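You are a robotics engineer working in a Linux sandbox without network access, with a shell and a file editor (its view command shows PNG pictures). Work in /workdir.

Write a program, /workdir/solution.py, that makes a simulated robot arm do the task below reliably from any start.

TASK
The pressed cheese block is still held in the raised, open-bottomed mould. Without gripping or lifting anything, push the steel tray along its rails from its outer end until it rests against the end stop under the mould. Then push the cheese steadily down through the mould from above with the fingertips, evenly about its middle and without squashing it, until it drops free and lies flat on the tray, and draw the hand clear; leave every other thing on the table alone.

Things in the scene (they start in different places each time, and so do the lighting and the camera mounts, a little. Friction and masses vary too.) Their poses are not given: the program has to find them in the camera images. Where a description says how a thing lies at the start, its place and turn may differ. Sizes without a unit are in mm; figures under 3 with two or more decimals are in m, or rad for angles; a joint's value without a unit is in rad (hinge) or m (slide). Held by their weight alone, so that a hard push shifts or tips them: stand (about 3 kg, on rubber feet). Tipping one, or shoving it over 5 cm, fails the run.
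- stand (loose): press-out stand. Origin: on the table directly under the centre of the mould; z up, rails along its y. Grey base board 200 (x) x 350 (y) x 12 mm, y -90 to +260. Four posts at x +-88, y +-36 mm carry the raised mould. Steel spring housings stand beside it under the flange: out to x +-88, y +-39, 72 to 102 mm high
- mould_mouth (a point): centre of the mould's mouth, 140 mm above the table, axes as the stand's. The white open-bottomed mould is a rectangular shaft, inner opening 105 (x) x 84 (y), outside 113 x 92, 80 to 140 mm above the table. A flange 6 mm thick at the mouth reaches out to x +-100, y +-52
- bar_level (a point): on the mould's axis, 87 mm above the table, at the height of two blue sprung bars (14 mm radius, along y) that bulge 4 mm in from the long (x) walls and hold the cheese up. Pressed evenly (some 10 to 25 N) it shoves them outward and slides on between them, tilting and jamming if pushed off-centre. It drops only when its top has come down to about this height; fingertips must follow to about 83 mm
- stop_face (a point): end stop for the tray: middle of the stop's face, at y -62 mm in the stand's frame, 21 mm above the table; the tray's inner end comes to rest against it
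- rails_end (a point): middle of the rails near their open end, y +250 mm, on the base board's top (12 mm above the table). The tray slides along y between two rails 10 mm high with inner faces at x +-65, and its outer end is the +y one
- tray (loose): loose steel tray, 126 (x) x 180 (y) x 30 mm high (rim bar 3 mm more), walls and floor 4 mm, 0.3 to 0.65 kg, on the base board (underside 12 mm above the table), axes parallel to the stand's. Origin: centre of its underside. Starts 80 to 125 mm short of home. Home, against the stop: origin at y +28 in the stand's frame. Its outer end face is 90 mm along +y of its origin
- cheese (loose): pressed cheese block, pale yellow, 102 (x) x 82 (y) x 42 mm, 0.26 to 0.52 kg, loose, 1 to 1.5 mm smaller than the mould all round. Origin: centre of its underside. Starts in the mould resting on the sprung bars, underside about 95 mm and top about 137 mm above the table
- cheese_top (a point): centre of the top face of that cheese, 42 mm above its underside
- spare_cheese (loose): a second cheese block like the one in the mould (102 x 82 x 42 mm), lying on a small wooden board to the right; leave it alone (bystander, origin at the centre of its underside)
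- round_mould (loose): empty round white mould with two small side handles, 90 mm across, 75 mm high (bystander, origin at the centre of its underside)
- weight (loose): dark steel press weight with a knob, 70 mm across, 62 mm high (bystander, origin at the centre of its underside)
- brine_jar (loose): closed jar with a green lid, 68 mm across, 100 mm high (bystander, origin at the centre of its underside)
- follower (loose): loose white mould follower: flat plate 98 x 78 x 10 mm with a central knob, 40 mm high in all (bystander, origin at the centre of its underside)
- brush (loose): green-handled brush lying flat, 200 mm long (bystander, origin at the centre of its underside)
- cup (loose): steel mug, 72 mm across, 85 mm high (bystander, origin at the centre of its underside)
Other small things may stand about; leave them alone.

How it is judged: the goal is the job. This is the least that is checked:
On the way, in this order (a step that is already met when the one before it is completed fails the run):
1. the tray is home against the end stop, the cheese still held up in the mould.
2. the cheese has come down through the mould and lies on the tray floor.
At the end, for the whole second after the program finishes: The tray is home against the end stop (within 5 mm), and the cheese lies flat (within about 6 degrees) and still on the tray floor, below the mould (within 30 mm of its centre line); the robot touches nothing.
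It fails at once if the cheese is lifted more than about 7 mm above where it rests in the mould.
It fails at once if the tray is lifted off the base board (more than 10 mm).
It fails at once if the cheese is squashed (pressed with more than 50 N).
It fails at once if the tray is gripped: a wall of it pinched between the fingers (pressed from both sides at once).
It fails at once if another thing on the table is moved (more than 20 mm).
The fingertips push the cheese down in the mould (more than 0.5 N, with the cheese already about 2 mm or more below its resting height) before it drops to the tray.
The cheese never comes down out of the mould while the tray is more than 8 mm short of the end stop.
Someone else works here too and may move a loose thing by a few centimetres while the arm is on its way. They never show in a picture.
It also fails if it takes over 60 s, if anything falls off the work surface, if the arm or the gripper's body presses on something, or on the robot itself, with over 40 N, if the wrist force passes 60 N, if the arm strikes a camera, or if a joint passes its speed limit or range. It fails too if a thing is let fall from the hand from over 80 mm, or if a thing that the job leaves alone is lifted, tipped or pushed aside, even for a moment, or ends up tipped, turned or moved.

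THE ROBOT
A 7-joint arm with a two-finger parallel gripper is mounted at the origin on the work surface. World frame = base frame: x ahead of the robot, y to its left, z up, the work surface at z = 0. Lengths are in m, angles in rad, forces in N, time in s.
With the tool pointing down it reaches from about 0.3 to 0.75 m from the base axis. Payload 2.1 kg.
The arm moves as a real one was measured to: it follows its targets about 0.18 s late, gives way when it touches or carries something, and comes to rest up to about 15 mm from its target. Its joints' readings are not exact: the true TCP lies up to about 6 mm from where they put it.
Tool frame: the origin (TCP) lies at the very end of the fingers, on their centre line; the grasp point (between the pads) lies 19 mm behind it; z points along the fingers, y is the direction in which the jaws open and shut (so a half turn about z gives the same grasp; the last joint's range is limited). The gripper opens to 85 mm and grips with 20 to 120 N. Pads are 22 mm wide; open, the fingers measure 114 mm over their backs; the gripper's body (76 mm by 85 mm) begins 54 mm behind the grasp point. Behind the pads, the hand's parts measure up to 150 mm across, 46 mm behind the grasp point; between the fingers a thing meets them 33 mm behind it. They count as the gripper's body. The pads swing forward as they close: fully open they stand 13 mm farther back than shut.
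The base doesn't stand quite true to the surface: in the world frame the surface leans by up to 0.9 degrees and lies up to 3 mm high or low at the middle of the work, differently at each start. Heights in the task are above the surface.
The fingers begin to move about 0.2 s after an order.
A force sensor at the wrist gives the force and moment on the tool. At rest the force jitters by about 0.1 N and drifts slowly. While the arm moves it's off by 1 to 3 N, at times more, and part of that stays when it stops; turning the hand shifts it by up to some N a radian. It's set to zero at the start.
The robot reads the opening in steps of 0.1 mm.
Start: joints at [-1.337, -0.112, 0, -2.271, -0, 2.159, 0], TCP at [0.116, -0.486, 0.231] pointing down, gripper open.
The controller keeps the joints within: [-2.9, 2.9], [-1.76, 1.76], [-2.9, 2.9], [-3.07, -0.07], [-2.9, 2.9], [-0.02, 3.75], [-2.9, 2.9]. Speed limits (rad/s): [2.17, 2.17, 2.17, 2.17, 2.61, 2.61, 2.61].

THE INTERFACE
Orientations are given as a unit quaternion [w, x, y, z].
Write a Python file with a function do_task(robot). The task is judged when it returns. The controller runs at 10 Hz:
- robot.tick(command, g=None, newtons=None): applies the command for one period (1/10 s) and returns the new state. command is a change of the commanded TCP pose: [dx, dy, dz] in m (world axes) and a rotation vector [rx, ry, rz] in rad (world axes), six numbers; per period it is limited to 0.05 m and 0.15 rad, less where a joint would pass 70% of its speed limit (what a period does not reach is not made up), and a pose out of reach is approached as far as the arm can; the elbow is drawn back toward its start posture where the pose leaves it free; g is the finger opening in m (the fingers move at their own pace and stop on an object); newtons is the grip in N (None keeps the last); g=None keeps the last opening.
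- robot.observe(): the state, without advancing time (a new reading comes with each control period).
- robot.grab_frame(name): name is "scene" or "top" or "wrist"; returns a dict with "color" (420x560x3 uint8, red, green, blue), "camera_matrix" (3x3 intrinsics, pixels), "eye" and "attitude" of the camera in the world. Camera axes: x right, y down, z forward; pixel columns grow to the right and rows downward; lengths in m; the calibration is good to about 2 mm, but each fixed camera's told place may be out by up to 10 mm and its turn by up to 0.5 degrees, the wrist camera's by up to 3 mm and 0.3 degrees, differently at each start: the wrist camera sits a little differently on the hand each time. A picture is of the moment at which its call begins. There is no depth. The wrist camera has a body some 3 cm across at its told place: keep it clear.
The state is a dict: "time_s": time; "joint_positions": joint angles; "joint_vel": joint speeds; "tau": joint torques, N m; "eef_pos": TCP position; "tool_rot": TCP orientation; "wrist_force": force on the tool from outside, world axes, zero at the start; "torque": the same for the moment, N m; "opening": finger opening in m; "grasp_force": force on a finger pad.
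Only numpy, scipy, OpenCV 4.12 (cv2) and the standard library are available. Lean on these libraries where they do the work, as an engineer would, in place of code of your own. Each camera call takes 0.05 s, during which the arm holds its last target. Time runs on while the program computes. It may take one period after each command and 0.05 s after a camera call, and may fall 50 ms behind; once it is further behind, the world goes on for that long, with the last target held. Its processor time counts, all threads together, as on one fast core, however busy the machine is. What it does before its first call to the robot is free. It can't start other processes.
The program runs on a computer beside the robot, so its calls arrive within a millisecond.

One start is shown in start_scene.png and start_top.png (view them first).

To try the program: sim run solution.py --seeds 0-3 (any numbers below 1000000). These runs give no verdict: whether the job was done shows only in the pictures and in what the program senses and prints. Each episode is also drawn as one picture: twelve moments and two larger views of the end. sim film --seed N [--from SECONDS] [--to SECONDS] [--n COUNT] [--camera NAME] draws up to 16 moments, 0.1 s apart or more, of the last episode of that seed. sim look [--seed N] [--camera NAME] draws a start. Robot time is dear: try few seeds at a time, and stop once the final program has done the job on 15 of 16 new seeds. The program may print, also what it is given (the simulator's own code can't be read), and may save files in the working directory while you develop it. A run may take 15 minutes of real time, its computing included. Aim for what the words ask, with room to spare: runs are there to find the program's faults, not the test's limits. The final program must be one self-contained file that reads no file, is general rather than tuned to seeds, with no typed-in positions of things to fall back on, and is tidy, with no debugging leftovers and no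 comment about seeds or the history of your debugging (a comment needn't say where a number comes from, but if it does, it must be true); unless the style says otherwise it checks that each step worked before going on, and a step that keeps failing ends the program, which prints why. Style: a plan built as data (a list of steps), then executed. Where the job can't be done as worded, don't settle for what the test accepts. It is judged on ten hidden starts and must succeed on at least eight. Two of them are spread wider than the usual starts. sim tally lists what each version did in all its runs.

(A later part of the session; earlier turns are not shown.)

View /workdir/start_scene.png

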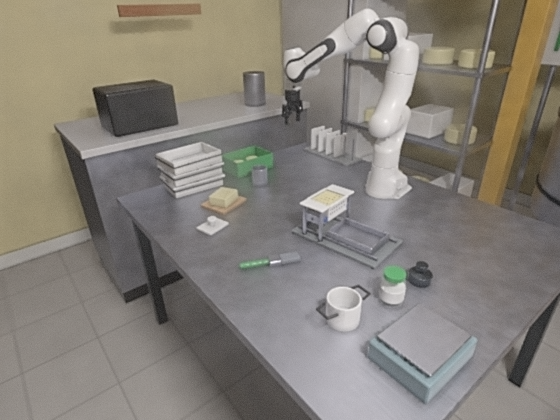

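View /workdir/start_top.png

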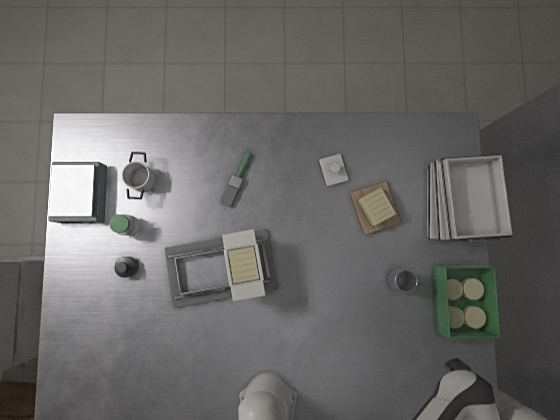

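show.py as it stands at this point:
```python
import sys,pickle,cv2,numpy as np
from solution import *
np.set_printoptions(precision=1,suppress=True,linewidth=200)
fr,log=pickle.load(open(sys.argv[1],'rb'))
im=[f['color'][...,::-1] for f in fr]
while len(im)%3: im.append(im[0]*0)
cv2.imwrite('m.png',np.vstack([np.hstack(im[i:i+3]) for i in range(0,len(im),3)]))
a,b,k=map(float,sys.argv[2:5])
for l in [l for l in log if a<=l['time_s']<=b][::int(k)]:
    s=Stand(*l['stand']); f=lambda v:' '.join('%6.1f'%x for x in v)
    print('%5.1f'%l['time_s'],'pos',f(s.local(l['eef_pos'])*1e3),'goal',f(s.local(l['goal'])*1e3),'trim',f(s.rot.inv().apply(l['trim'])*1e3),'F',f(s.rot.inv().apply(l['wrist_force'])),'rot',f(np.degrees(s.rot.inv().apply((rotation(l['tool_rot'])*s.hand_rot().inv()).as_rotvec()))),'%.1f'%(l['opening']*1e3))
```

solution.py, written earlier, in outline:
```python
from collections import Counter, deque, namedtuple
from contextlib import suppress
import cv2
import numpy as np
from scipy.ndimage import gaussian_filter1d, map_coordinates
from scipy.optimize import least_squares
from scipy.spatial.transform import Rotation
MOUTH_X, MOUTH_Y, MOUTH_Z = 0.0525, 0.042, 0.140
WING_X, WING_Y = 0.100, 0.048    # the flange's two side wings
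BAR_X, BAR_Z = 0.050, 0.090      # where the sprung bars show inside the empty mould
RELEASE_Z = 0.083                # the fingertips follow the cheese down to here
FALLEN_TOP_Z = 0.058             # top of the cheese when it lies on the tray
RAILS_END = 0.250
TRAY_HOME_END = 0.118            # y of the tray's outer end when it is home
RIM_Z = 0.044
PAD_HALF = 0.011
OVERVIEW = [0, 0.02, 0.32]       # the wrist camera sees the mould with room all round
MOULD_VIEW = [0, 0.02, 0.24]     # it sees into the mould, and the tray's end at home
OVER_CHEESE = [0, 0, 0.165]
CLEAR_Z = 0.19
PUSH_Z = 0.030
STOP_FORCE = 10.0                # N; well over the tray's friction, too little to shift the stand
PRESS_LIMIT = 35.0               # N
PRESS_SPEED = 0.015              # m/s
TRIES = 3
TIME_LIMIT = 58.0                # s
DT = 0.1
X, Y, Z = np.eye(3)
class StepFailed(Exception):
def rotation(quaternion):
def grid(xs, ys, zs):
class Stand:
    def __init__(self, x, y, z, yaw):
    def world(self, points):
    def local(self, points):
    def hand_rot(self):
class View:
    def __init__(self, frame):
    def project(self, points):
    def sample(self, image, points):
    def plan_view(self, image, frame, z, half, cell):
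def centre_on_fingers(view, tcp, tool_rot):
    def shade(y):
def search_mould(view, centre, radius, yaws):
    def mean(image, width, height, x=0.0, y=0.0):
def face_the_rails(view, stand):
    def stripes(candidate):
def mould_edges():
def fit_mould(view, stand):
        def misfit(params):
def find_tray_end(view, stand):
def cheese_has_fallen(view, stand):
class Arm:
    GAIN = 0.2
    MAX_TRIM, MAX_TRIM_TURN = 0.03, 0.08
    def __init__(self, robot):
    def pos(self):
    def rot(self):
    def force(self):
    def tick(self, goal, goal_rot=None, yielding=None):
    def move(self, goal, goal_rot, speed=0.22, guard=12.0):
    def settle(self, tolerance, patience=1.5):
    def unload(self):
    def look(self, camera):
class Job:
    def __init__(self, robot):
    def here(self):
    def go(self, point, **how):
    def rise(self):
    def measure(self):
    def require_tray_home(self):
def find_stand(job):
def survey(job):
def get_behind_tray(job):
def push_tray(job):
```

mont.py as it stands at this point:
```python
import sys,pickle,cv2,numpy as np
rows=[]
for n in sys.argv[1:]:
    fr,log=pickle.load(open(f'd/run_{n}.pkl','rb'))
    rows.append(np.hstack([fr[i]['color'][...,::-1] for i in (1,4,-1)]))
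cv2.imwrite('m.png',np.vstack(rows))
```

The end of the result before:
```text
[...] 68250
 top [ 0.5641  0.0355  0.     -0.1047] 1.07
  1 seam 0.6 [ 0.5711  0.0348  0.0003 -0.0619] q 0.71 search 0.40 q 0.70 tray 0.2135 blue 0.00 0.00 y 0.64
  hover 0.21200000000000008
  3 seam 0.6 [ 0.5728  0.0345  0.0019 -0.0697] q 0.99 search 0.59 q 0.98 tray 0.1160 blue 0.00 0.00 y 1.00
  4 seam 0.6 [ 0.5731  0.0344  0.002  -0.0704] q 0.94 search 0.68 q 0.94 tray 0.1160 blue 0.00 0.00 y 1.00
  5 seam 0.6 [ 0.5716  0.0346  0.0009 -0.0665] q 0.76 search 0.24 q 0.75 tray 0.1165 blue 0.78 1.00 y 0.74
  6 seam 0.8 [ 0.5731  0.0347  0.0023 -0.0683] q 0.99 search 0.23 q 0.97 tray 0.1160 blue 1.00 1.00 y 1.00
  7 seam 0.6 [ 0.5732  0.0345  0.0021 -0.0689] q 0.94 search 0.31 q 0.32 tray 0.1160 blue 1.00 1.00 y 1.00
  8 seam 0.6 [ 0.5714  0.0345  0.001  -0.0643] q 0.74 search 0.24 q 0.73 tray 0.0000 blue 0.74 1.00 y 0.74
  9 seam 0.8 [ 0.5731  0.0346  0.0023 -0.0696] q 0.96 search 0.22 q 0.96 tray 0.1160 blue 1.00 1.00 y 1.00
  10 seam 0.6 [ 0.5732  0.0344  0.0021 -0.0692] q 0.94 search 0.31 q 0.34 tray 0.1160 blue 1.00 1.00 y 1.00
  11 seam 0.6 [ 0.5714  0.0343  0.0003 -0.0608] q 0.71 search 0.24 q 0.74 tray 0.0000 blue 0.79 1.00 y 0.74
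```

```bash
cd /workdir; cat solution.py tail.py > dev.py; sim run dev.py --seeds 2,5-9 | tee out.txt; cat > summ.py <<'E'
import sys,re,pickle,cv2,numpy as np
from solution import *
ims=[]
for seed,n in re.findall(r'seed (\d+): .*?d/run_(\d+)',open('out.txt').read(),re.S):
    fr,log=pickle.load(open(f'd/run_{n}.pkl','rb'))
    P=np.array([Stand(*l['stand']).local(l['eef_pos']) for l in log])*1e3; F=np.array([Stand(*l['stand']).axes.T@l['wrist_force'] for l in log])
    i=np.where((abs(P[:,1])<30)&(P[:,2]<146))[0]; f=F[i]-F[i[0]]; c=f[:,2]>1.5
    j=np.where(P[:,2]<40)[0]
    print(seed,n,'peak %.1f side %.1f contact z %.0f..%.0f off %.1f lowest %.1f xy in mould %.1f | tray y %.1f zmin %.1f'%(f[:,2].max(),np.linalg.norm(f[c,:2],axis=1).max(),P[i][c,2].max(),P[i][c,2].min(),np.linalg.norm(P[i][c,:2],axis=1).max(),P[i,2].min(),abs(P[i,:2]).max(),P[j,1].min(),P[j,2].min()))
    im=fr[-1]['color'][:340,100:460,::-1].copy(); cv2.putText(im,seed,(5,25),0,.8,(0,0,255),2); ims.append(im)
while len(ims)%4: ims.append(ims[0]*0)
cv2.imwrite('m.png',np.vstack([np.hstack(ims[i:i+4]) for i in range(0,len(ims),4)]))
E
python3 summ.py
```

View /workdir/m.png

```text
seed 2: ran (30.31 s, 0.21 s of it while the program computed)
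  peaks (forces smoothed over 0.04 s; joint_speed as a share of its limit): {'wrist_N': 10.43, 'joint_speed': 0.33}
  printed:
     t3.9 [ 0.5833 -0.1439 -0.0017 -0.2302] moved 8.5 [0.89] None
     t17.6 [ 0.5833 -0.1444 -0.0014 -0.2294] moved 0.5 [0.94] 0.1185
     t20.1 [ 0.5833 -0.1448 -0.0008 -0.2292] moved 0.4 [0.98] 0.1185
     t29.0 [ 0.5832 -0.1444 -0.0014 -0.2289] moved 0.4 [0.87] 0.1185
    Done: the tray is home and the cheese lies on it.
    d/run_47329.pkl
seed 5: ran (28.98 s, 0.18 s of it while the program computed)
  peaks (forces smoothed over 0.04 s; joint_speed as a share of its limit): {'wrist_N': 10.26, 'joint_speed': 0.31}
  printed:
     t3.8 [ 0.6218 -0.0775 -0.0023 -0.1333] moved 3.6 [0.96] None
     t17.6 [ 0.6218 -0.0781 -0.0018 -0.1313] moved 0.6 [0.95] 0.118
     t19.2 [ 0.6221 -0.0785 -0.0014 -0.1296] moved 0.5 [0.93] 0.118
     t27.6 [ 0.622  -0.0783 -0.0019 -0.1329] moved 0.2 [0.95] 0.118
    Done: the tray is home and the cheese lies on it.
    d/run_38904.pkl
seed 6: ran (30.23 s, 0.23 s of it while the program computed)
  peaks (forces smoothed over 0.04 s; joint_speed as a share of its limit): {'wrist_N': 11.48, 'joint_speed': 0.34}
  printed:
     t3.9 [ 0.6355 -0.1917  0.0048 -0.0763] moved 3.5 [0.86] None
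     t17.8 [ 0.6358 -0.1918  0.0054 -0.0783] moved 0.3 [0.95] 0.1165
     t20.1 [ 0.6359 -0.1921  0.0058 -0.0777] moved 0.3 [0.97] 0.116
     t28.9 [ 0.6355 -0.1917  0.0057 -0.0807] moved 0.5 [0.95] 0.116
    Done: the tray is home and the cheese lies on it.
    d/run_93870.pkl
seed 7: ran (28.26 s, 0.26 s of it while the program computed)
  peaks (forces smoothed over 0.04 s; joint_speed as a share of its limit): {'wrist_N': 10.82, 'joint_speed': 0.31}
  printed:
     t3.9 [ 0.4997 -0.079   0.0018 -0.1545] moved 5.5 [0.99] None
     t17.1 [ 0.4995 -0.0791  0.0016 -0.1547] moved 0.2 [1.0] 0.1175
     t18.5 [ 0.4998 -0.0796  0.0016 -0.1573] moved 0.5 [0.94] 0.1175
     t26.9 [ 0.4998 -0.0793  0.0016 -0.156 ] moved 0.3 [1.0] 0.1175
    Done: the tray is home and the cheese lies on it.
    d/run_14437.pkl
seed 8: ran (29.39 s, 0.29 s of it while the program computed)
  peaks (forces smoothed over 0.04 s; joint_speed as a share of its limit): {'wrist_N': 10.73, 'joint_speed': 0.28}
  printed:
     t3.9 [0.525  0.0256 0.001  0.1282] moved 1.9 [0.96] None
     t17.6 [0.5248 0.025  0.001  0.1243] moved 0.6 [0.97] 0.117
     t19.4 [0.5247 0.0248 0.0017 0.1203] moved 0.3 [0.96] 0.1165
     t28.0 [0.5246 0.025  0.0008 0.1229] moved 0.3 [0.99] 0.117
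    Done: the tray is home and the cheese lies on it.
    d/run_44011.pkl
seed 9: ran (30.32 s, 0.22 s of it while the program computed)
  peaks (forces smoothed over 0.04 s; joint_speed as a share of its limit): {'wrist_N': 10.65, 'joint_speed': 0.3}
  printed:
     t3.8 [ 0.6081 -0.071   0.0013  0.1218] moved 8.9 [0.91] None
     t17.8 [ 0.6082 -0.0715  0.0016  0.1244] moved 0.5 [0.98] 0.1165
     t20.1 [ 0.6082 -0.0726  0.0018  0.1242] moved 1.1 [0.98] 0.117
     t28.9 [ 0.6081 -0.072   0.0017  0.1206] moved 0.5 [0.91] 0.117
    Done: the tray is home and the cheese lies on it.
    d/run_29636.pkl
seed 2 drawn, picture: /workdir/pics/film_13_2.png
seed 5 drawn, picture: /workdir/pics/film_13_5.png
seed 6 drawn, picture: /workdir/pics/film_13_6.png
seed 7 drawn, picture: /workdir/pics/film_13_7.png
seed 8 drawn, picture: /workdir/pics/film_13_8.png
seed 9 drawn, picture: /workdir/pics/film_13_9.png
6 run
2 47329 peak 6.4 side 2.9 contact z 139..131 off 2.6 lowest 80.5 xy in mould 4.1 | tray y 131.0 zmin 24.5
5 38904 peak 7.4 side 2.2 contact z 140..130 off 1.6 lowest 81.0 xy in mould 5.3 | tray y 126.7 zmin 24.6
6 93870 peak 10.3 side 3.6 contact z 136..128 off 2.4 lowest 78.7 xy in mould 3.3 | tray y 128.1 zmin 24.9
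7 14437 peak 10.3 side 2.4 contact z 138..128 off 1.9 lowest 80.9 xy in mould 6.4 | tray y 129.5 zmin 23.9
8 44011 peak 7.9 side 2.1 contact z 138..130 off 1.3 lowest 80.9 xy in mould 6.2 | tray y 128.9 zmin 24.3
9 29636 peak 4.9 side 1.7 contact z 137..130 off 1.7 lowest 81.1 xy in mould 2.7 | tray y 126.2 zmin 26.0
```

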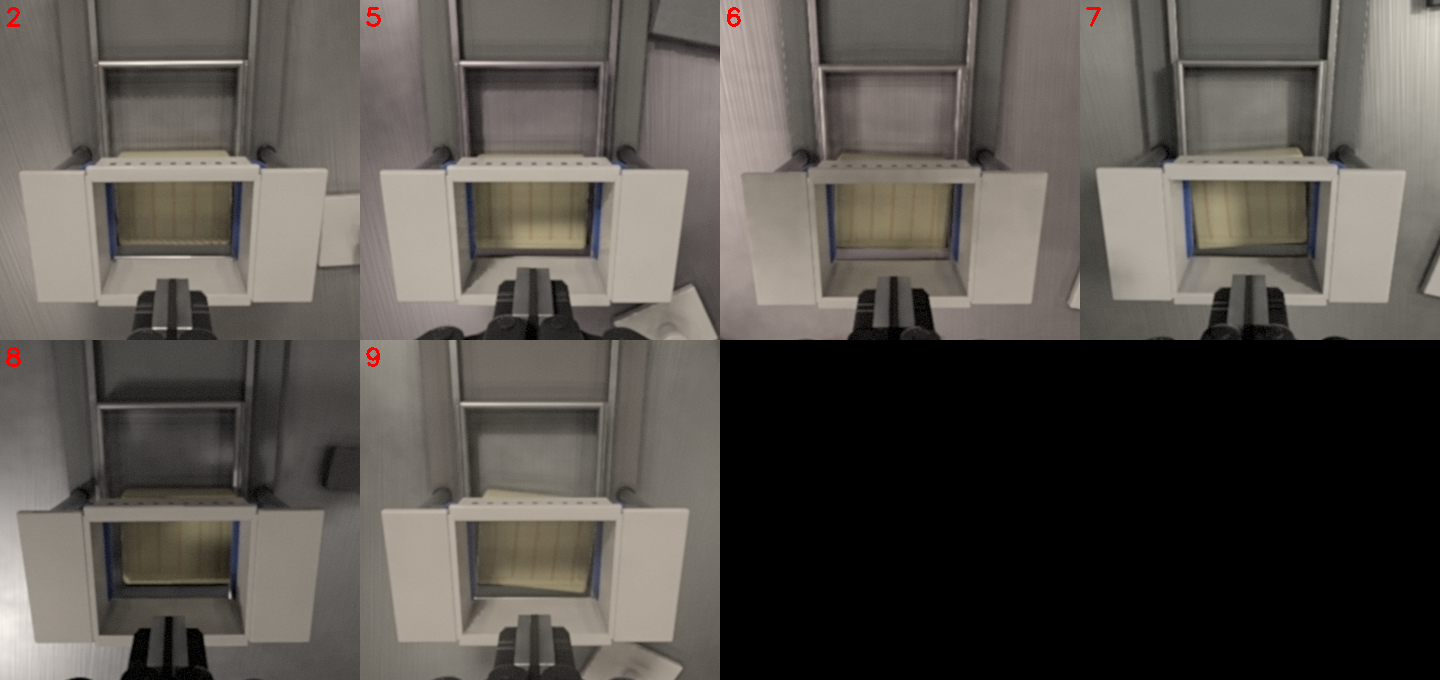

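```bash
cd /workdir; python3 show.py d/run_14437.pkl 19.5 26.5 2
cat > inj.py <<'E'

def _shift(i,d):
    st=PLAN[i]; done=[]
    def a(job):
        if not done:
            done.append(1); job.stand=Stand(*job.stand.world(d),job.stand.yaw+.08); print('inject before',st.name,d)
        st.action(job)
    for k,s in enumerate(PLAN):
        PLAN[k]=s._replace(action=a if s.action is st.action else s.action,retry_from=a if s.retry_from is st.action else s.retry_from)
E
(cat solution.py tail.py inj.py; echo "_shift(1,[.035,.035,0]); _shift(2,[.015,-.03,0])") > devA.py
(cat solution.py tail.py inj.py; echo "_shift(2,[-.02,.03,0]); _shift(5,[.025,.02,0])") > devB.py
sim run devA.py --seeds 10; sim run devB.py --seeds 11
```

```text
seed 10: ran (40.09 s, 0.19 s of it while the program computed)
  peaks (forces smoothed over 0.04 s; joint_speed as a share of its limit): {'wrist_N': 12.28, 'joint_speed': 0.32}
  printed:
    inject before measure the stand [0.035, 0.035, 0]
     t4.1 [ 0.4684 -0.0273  0.0024  0.2302] moved 51.5 [0.21, 0.96] None
    inject before get behind the tray [0.015, -0.03, 0]
    Could not push the tray home: the tray stuck 31 mm short of the stop.
     t15.4 [ 0.4693 -0.0275  0.002   0.2264] moved 32.8 [0.0, 0.94] 0.1175
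     t28.6 [ 0.4691 -0.0282  0.002   0.2294] moved 0.7 [0.99] 0.1175
     t30.2 [ 0.4693 -0.0288  0.0021  0.2311] moved 0.7 [1.0] 0.1175
     t38.7 [ 0.4693 -0.0283  0.0019  0.2308] moved 0.5 [0.99] 0.1175
    Done: the tray is home and the cheese lies on it.
    d/run_21610.pkl
seed 10 drawn, picture: /workdir/pics/film_14_10.png
1 run
seed 11: ran (43.48 s, 0.28 s of it while the program computed)
  peaks (forces smoothed over 0.04 s; joint_speed as a share of its limit): {'wrist_N': 10.62, 'joint_speed': 0.33}
  printed:
     t3.1 [ 0.4484 -0.132  -0.0031 -0.2566] moved 10.1 [0.94] None
    inject before get behind the tray [-0.02, 0.03, 0]
    Could not push the tray home: the tray never came up against the stop.
     t15.5 [ 0.4481 -0.1321 -0.0041 -0.2582] moved 36.0 [0.14, 0.91] 0.131
     t28.2 [ 0.4479 -0.1322 -0.0033 -0.258 ] moved 0.2 [0.92] 0.116
    inject before aim at the cheese [0.025, 0.02, 0]
     t29.9 [ 0.448  -0.1325 -0.0043 -0.2515] moved 32.0 [0.33, 0.75] 0.1165
    Could not aim at the cheese: the fingertips are not over the middle of the cheese.
     t32.1 [ 0.4482 -0.1325 -0.004  -0.2558] moved 0.2 [0.96] 0.1165
     t33.6 [ 0.4479 -0.1325 -0.0029 -0.2557] moved 0.2 [0.86] 0.1155
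     t42.1 [ 0.448  -0.132  -0.0029 -0.2594] moved 0.5 [0.91] 0.116
    Done: the tray is home and the cheese lies on it.
    d/run_94353.pkl
seed 11 drawn, picture: /workdir/pics/film_15_11.png
1 run
Traceback (most recent call last):
  File "/workdir/show.py", line 11, in <module>
    print('%5.1f'%l['time_s'],'pos',f(s.local(l['eef_pos'])*1e3),'goal',f(s.local(l['goal'])*1e3),'trim',f(s.rot.inv().apply(l['trim'])*1e3),'F',f(s.rot.inv().apply(l['wrist_force'])),'rot',f(np.degrees(s.rot.inv().apply((rotation(l['tool_rot'])*s.hand_rot().inv()).as_rotvec()))),'%.1f'%(l['opening']*1e3))
                                                                                                           ^^^^^
AttributeError: 'Stand' object has no attribute 'rot'
```

```bash
cd /workdir; sed -i 's/s.rot.inv().apply(/s.axes.T@(/g' show.py; python3 show.py d/run_14437.pkl 19.5 26.5 2; echo; python3 show.py d/run_21610.pkl 5.5 13 3
```

View /workdir/pics/film_14_10.png

```text
 19.5 pos   -0.8   -0.9  153.1 goal    0.0    0.0  149.0 trim   -0.6    0.8   -2.0 F    0.0   -0.3   -0.3 rot   -0.3   -0.0    0.1 0.0
 19.7 pos   -0.3   -0.3  150.1 goal    0.0    0.0  146.0 trim   -0.3    1.1   -2.0 F    0.1   -0.7    0.2 rot   -0.1   -0.0    0.1 0.0
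 19.9 pos   -0.0   -0.1  147.0 goal    0.0    0.0  143.0 trim   -0.2    1.2   -2.0 F    0.3   -0.6   -0.0 rot   -0.0    0.0    0.0 0.0
 20.1 pos    0.1    0.0  144.0 goal    0.0    0.0  140.0 trim   -0.3    1.2   -2.0 F    0.2   -0.4    0.3 rot    0.0    0.0    0.0 0.0
 20.3 pos    0.2    0.0  141.0 goal    0.0    0.0  137.0 trim   -0.3    1.2   -2.0 F    0.2   -0.4    0.1 rot    0.0    0.0    0.0 0.0
 20.5 pos    0.2    0.1  138.0 goal    0.0    0.0  134.0 trim   -0.4    1.2   -2.0 F   -1.0   -0.6    4.4 rot    0.0   -0.0    0.0 0.0
 20.7 pos    0.2    0.1  138.0 goal    0.0    0.0  131.0 trim   -2.0    1.3   -2.0 F   -1.8   -0.9    4.9 rot    0.0   -0.0    0.0 -0.0
 20.9 pos    0.2    0.1  137.7 goal    0.0    0.0  128.0 trim   -4.1    1.2   -2.0 F   -2.2   -0.6    7.7 rot    0.0   -0.1    0.0 -0.0
 21.1 pos    0.4    0.2  136.7 goal    0.0    0.0  125.0 trim   -6.2    1.3   -2.0 F   -1.0   -0.5    7.0 rot    0.0   -0.3    0.0 -0.0
 21.3 pos   -1.6    0.2  133.5 goal    0.0    0.0  122.0 trim   -7.3    1.3   -2.0 F   -2.0   -0.7    9.2 rot    0.1   -0.4    0.0 -0.0
 21.5 pos   -1.7    0.2  133.3 goal    0.0    0.0  119.0 trim   -8.7    1.2   -2.0 F   -2.2   -0.9   10.3 rot    0.1   -0.4    0.0 -0.0
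 21.7 pos   -1.8    0.2  132.5 goal    0.0    0.0  116.0 trim   -9.7    1.1   -2.0 F   -0.2   -1.0    8.2 rot    0.1   -0.5    0.0 -0.0
 21.9 pos   -1.8    0.2  130.3 goal    0.0    0.0  113.0 trim   -9.4    0.8   -2.0 F    1.5   -0.5    5.8 rot    0.1   -0.8    0.0 0.0
 22.1 pos   -4.0    0.2  122.0 goal    0.0    0.0  110.0 trim   -7.7    1.0   -2.0 F    1.1   -0.8    1.3 rot    0.0   -0.2    0.0 0.0
 22.3 pos   -6.4    0.3  111.8 goal    0.0    0.0  107.0 trim   -5.7    0.9   -2.0 F    1.0   -0.9    0.8 rot   -0.0    0.6    0.1 0.0
 22.5 pos   -5.8    0.2  108.1 goal    0.0    0.0  104.0 trim   -3.2    0.8   -2.0 F    0.4   -0.7    0.9 rot   -0.0    0.6    0.1 0.0
 22.7 pos   -4.9    0.2  105.6 goal    0.0    0.0  101.0 trim   -1.0    0.8   -2.0 F    0.2   -0.3    0.7 rot   -0.0    0.5    0.1 -0.0
 22.9 pos   -4.1    0.1  102.3 goal    0.0    0.0   98.0 trim    0.9    0.7   -2.0 F   -0.6   -0.2    1.0 rot   -0.0    0.4    0.1 -0.0
 23.1 pos   -3.0   -0.1   99.0 goal    0.0    0.0   95.0 trim    2.4    0.6   -2.0 F   -0.5   -0.5    0.6 rot   -0.0    0.3    0.0 -0.0
 23.3 pos   -1.9   -0.2   95.9 goal    0.0    0.0   92.0 trim    3.5    0.7   -2.0 F   -0.6   -0.8    0.6 rot   -0.0    0.1    0.0 -0.0
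 23.5 pos   -1.2   -0.2   92.8 goal    0.0    0.0   89.0 trim    4.2    0.8   -2.0 F   -0.6   -0.7    0.4 rot   -0.0    0.1   -0.0 -0.0
 23.7 pos   -0.7   -0.2   89.8 goal    0.0    0.0   86.0 trim    4.6    0.8   -2.0 F   -0.3   -0.7    0.8 rot   -0.0    0.0   -0.0 -0.0
 23.9 pos    0.2   -0.1   86.5 goal    0.0    0.0   83.0 trim    4.8    0.9   -2.0 F    0.1   -0.8   -0.2 rot   -0.0   -0.1   -0.0 0.0
 24.1 pos    0.5    0.0   82.9 goal    0.0    0.0   80.0 trim    4.6    0.9   -2.0 F    0.2   -0.7    0.1 rot   -0.0   -0.1   -0.0 0.0
 24.3 pos    0.4    0.0   80.9 goal    0.5    0.0   82.9 trim    4.5    0.9   -1.7 F    0.3   -0.7    0.4 rot    0.0   -0.0   -0.0 0.0
 24.5 pos    0.4   -0.0   80.9 goal    0.5    0.0   82.9 trim    4.6    0.9   -0.9 F   -0.1   -0.7   -0.1 rot    0.0   -0.0   -0.0 0.0
 24.7 pos    0.4   -0.0   81.0 goal    0.5    0.0   88.8 trim    4.6    0.9   -0.1 F    0.0   -0.9   -0.1 rot    0.0   -0.0   -0.0 0.0
 24.9 pos    3.3   -0.0   84.1 goal    0.5    0.0  104.1 trim    4.5    0.9    0.9 F    0.3   -0.9   -0.4 rot    0.0   -0.4   -0.0 0.0
 25.1 pos    5.4   -0.1   98.4 goal    0.5    0.0  125.1 trim    3.1    1.0    3.0 F    0.3   -0.9   -0.9 rot    0.1   -0.5   -0.1 0.0
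 25.3 pos    5.3    0.1  123.0 goal    0.5    0.0  147.9 trim    1.1    1.0    5.0 F    0.3   -0.6    0.2 rot    0.1   -0.4   -0.1 0.0
 25.5 pos    3.5    0.4  149.1 goal    0.5    0.0  168.8 trim   -0.7    0.9    5.5 F    0.6   -0.5    0.3 rot    0.2   -0.3   -0.0 0.0
 25.7 pos    1.4    0.7  170.5 goal    0.5    0.0  184.1 trim   -1.6    0.7    4.8 F    0.5   -0.7    0.5 rot    0.2   -0.2   -0.0 0.0
 25.9 pos    0.1    0.9  184.1 goal    0.5    0.0  190.0 trim   -1.8    0.4    4.3 F    0.3   -0.7    0.1 rot    0.3   -0.1   -0.0 0.0
 26.1 pos   -0.4    1.4  189.7 goal    0.4    5.2  203.0 trim   -1.6    0.0    4.5 F    0.4   -1.2   -0.5 rot    0.3   -0.0    0.1 0.0
 26.3 pos    0.1    5.8  201.7 goal    0.1   14.8  227.0 trim   -1.3   -0.5    4.5 F    0.3   -0.9   -0.5 rot    0.3    0.2    0.6 0.0

  5.5 pos    7.2  209.7  172.7 goal    5.1  237.4  141.0 trim   -2.8   -5.8    0.7 F   -0.2   -0.1   -0.6 rot   -0.1    0.2   -0.5 0.0
  5.8 pos    0.8  246.1  129.1 goal    0.9  266.5  107.5 trim   -1.4   -5.2    0.5 F   -0.2   -0.3   -0.7 rot   -0.3    0.0   -0.3 0.0
  6.1 pos   -1.0  268.6  104.1 goal    0.0  273.0  100.0 trim   -0.1   -3.1   -0.6 F   -0.3    0.2   -1.0 rot   -0.2    0.1   -0.1 0.0
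  6.4 pos   -0.4  271.3  100.8 goal    0.0  273.0  100.0 trim    0.5   -1.9   -1.5 F   -0.3   -0.0   -0.0 rot   -0.1    0.0   -0.2 0.0
  6.8 pos   -0.5  274.8  100.8 goal   -0.0  284.3  100.0 trim    0.7   -1.1   -2.0 F   -0.3   -0.7    0.1 rot   -0.1   -0.1   -0.1 0.0
  7.1 pos   -2.8  288.1   99.9 goal    0.0  290.5   99.2 trim    1.5   -1.0   -2.3 F   -0.4    0.3   -0.2 rot   -0.1   -0.1    0.1 0.0
  7.4 pos   -2.3  289.2   96.5 goal    0.0  290.5   89.1 trim    3.2   -0.6   -2.1 F   -0.3   -0.0    0.3 rot   -0.1   -0.1   -0.0 0.0
  7.7 pos   -1.1  289.0   83.4 goal    0.0  290.5   71.5 trim    4.3    0.3   -1.9 F    0.1   -0.8    0.3 rot   -0.1   -0.1   -0.0 0.0
  8.0 pos   -0.7  290.0   64.4 goal    0.0  290.5   52.1 trim    4.9    1.0   -1.6 F   -0.2   -0.9    0.2 rot   -0.0    0.0   -0.0 0.0
  8.3 pos   -0.8  290.4   45.9 goal    0.0  290.5   36.5 trim    5.3    1.2   -1.3 F   -0.3    0.0    0.3 rot    0.0    0.1   -0.0 0.0
  8.6 pos   -1.2  290.5   33.2 goal    0.0  290.5   30.0 trim    5.8    1.2   -1.2 F   -0.3   -0.1    0.3 rot    0.0    0.1   -0.0 0.0
  8.9 pos   -1.0  290.3   30.1 goal    0.0  290.5   30.0 trim    6.6    1.2   -1.4 F   -0.5   -0.0    0.0 rot   -0.0    0.0   -0.0 0.0
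  9.2 pos    0.3  285.5   30.1 goal   -0.0  277.0   30.0 trim    7.0    1.3   -1.5 F   -0.1    0.1   -0.2 rot   -0.2   -0.1   -0.5 0.0
  9.5 pos    2.3  274.9   30.0 goal   -0.0  263.5   30.0 trim    6.4    1.3   -1.5 F   -0.4    0.5   -0.2 rot   -0.4   -0.1   -1.4 0.0
  9.8 pos    3.7  264.5   29.8 goal   -0.0  250.0   30.0 trim    4.7    1.3   -1.5 F   -1.6    1.4    0.4 rot   -0.6   -0.1   -0.4 0.0
 10.1 pos    4.5  251.0   29.2 goal   -0.0  236.5   30.0 trim    2.2    1.3   -1.3 F   -1.9    1.6    1.0 rot   -0.5    0.0    0.1 0.0
 10.4 pos    4.3  237.7   28.3 goal   -0.0  223.0   30.0 trim   -0.4    1.3   -0.6 F   -0.2    1.5    1.7 rot   -0.1    0.2    0.2 0.0
 10.7 pos    3.8  224.2   27.1 goal   -0.0  209.5   30.0 trim   -2.9    1.3    0.7 F   -0.9    1.6    1.4 rot    0.1    0.2    0.1 0.0
 11.0 pos    2.4  209.9   26.9 goal   -0.0  196.0   30.0 trim   -5.0    1.3    2.5 F    0.3    1.2    0.1 rot    0.0    0.1    0.0 0.0
 11.3 pos   -0.3  195.4   26.9 goal   -0.0  182.5   30.0 trim   -5.8    1.3    4.3 F   -0.1    0.5   -1.1 rot    0.0    0.2   -0.0 0.0
 11.6 pos   -0.9  181.6   27.9 goal   -0.0  169.0   30.0 trim   -5.4    1.3    6.1 F    0.1    0.4   -0.6 rot    0.0    0.1   -0.0 0.0
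 11.9 pos   -0.6  168.0   29.4 goal   -0.0  155.5   30.0 trim   -5.0    1.3    7.0 F   -0.3    0.9   -1.1 rot    0.0   -0.1   -0.0 0.0
 12.2 pos   -0.4  160.4   30.1 goal   -0.0  143.1   30.0 trim   -4.6    1.3    7.2 F    0.6    5.4   -1.8 rot    0.2   -0.2    0.1 -0.0
 12.5 pos   -0.5  160.1   30.1 goal   -0.0  131.8   30.0 trim   -4.3    1.3    7.2 F    0.4   11.2   -1.3 rot    0.4   -0.3    0.4 -0.0
 12.8 pos   -0.2  160.9   30.3 goal   -0.4  165.4   30.0 trim   -4.2    1.1    7.1 F    0.0   -0.2   -0.2 rot    0.4   -0.3    0.5 0.0
```

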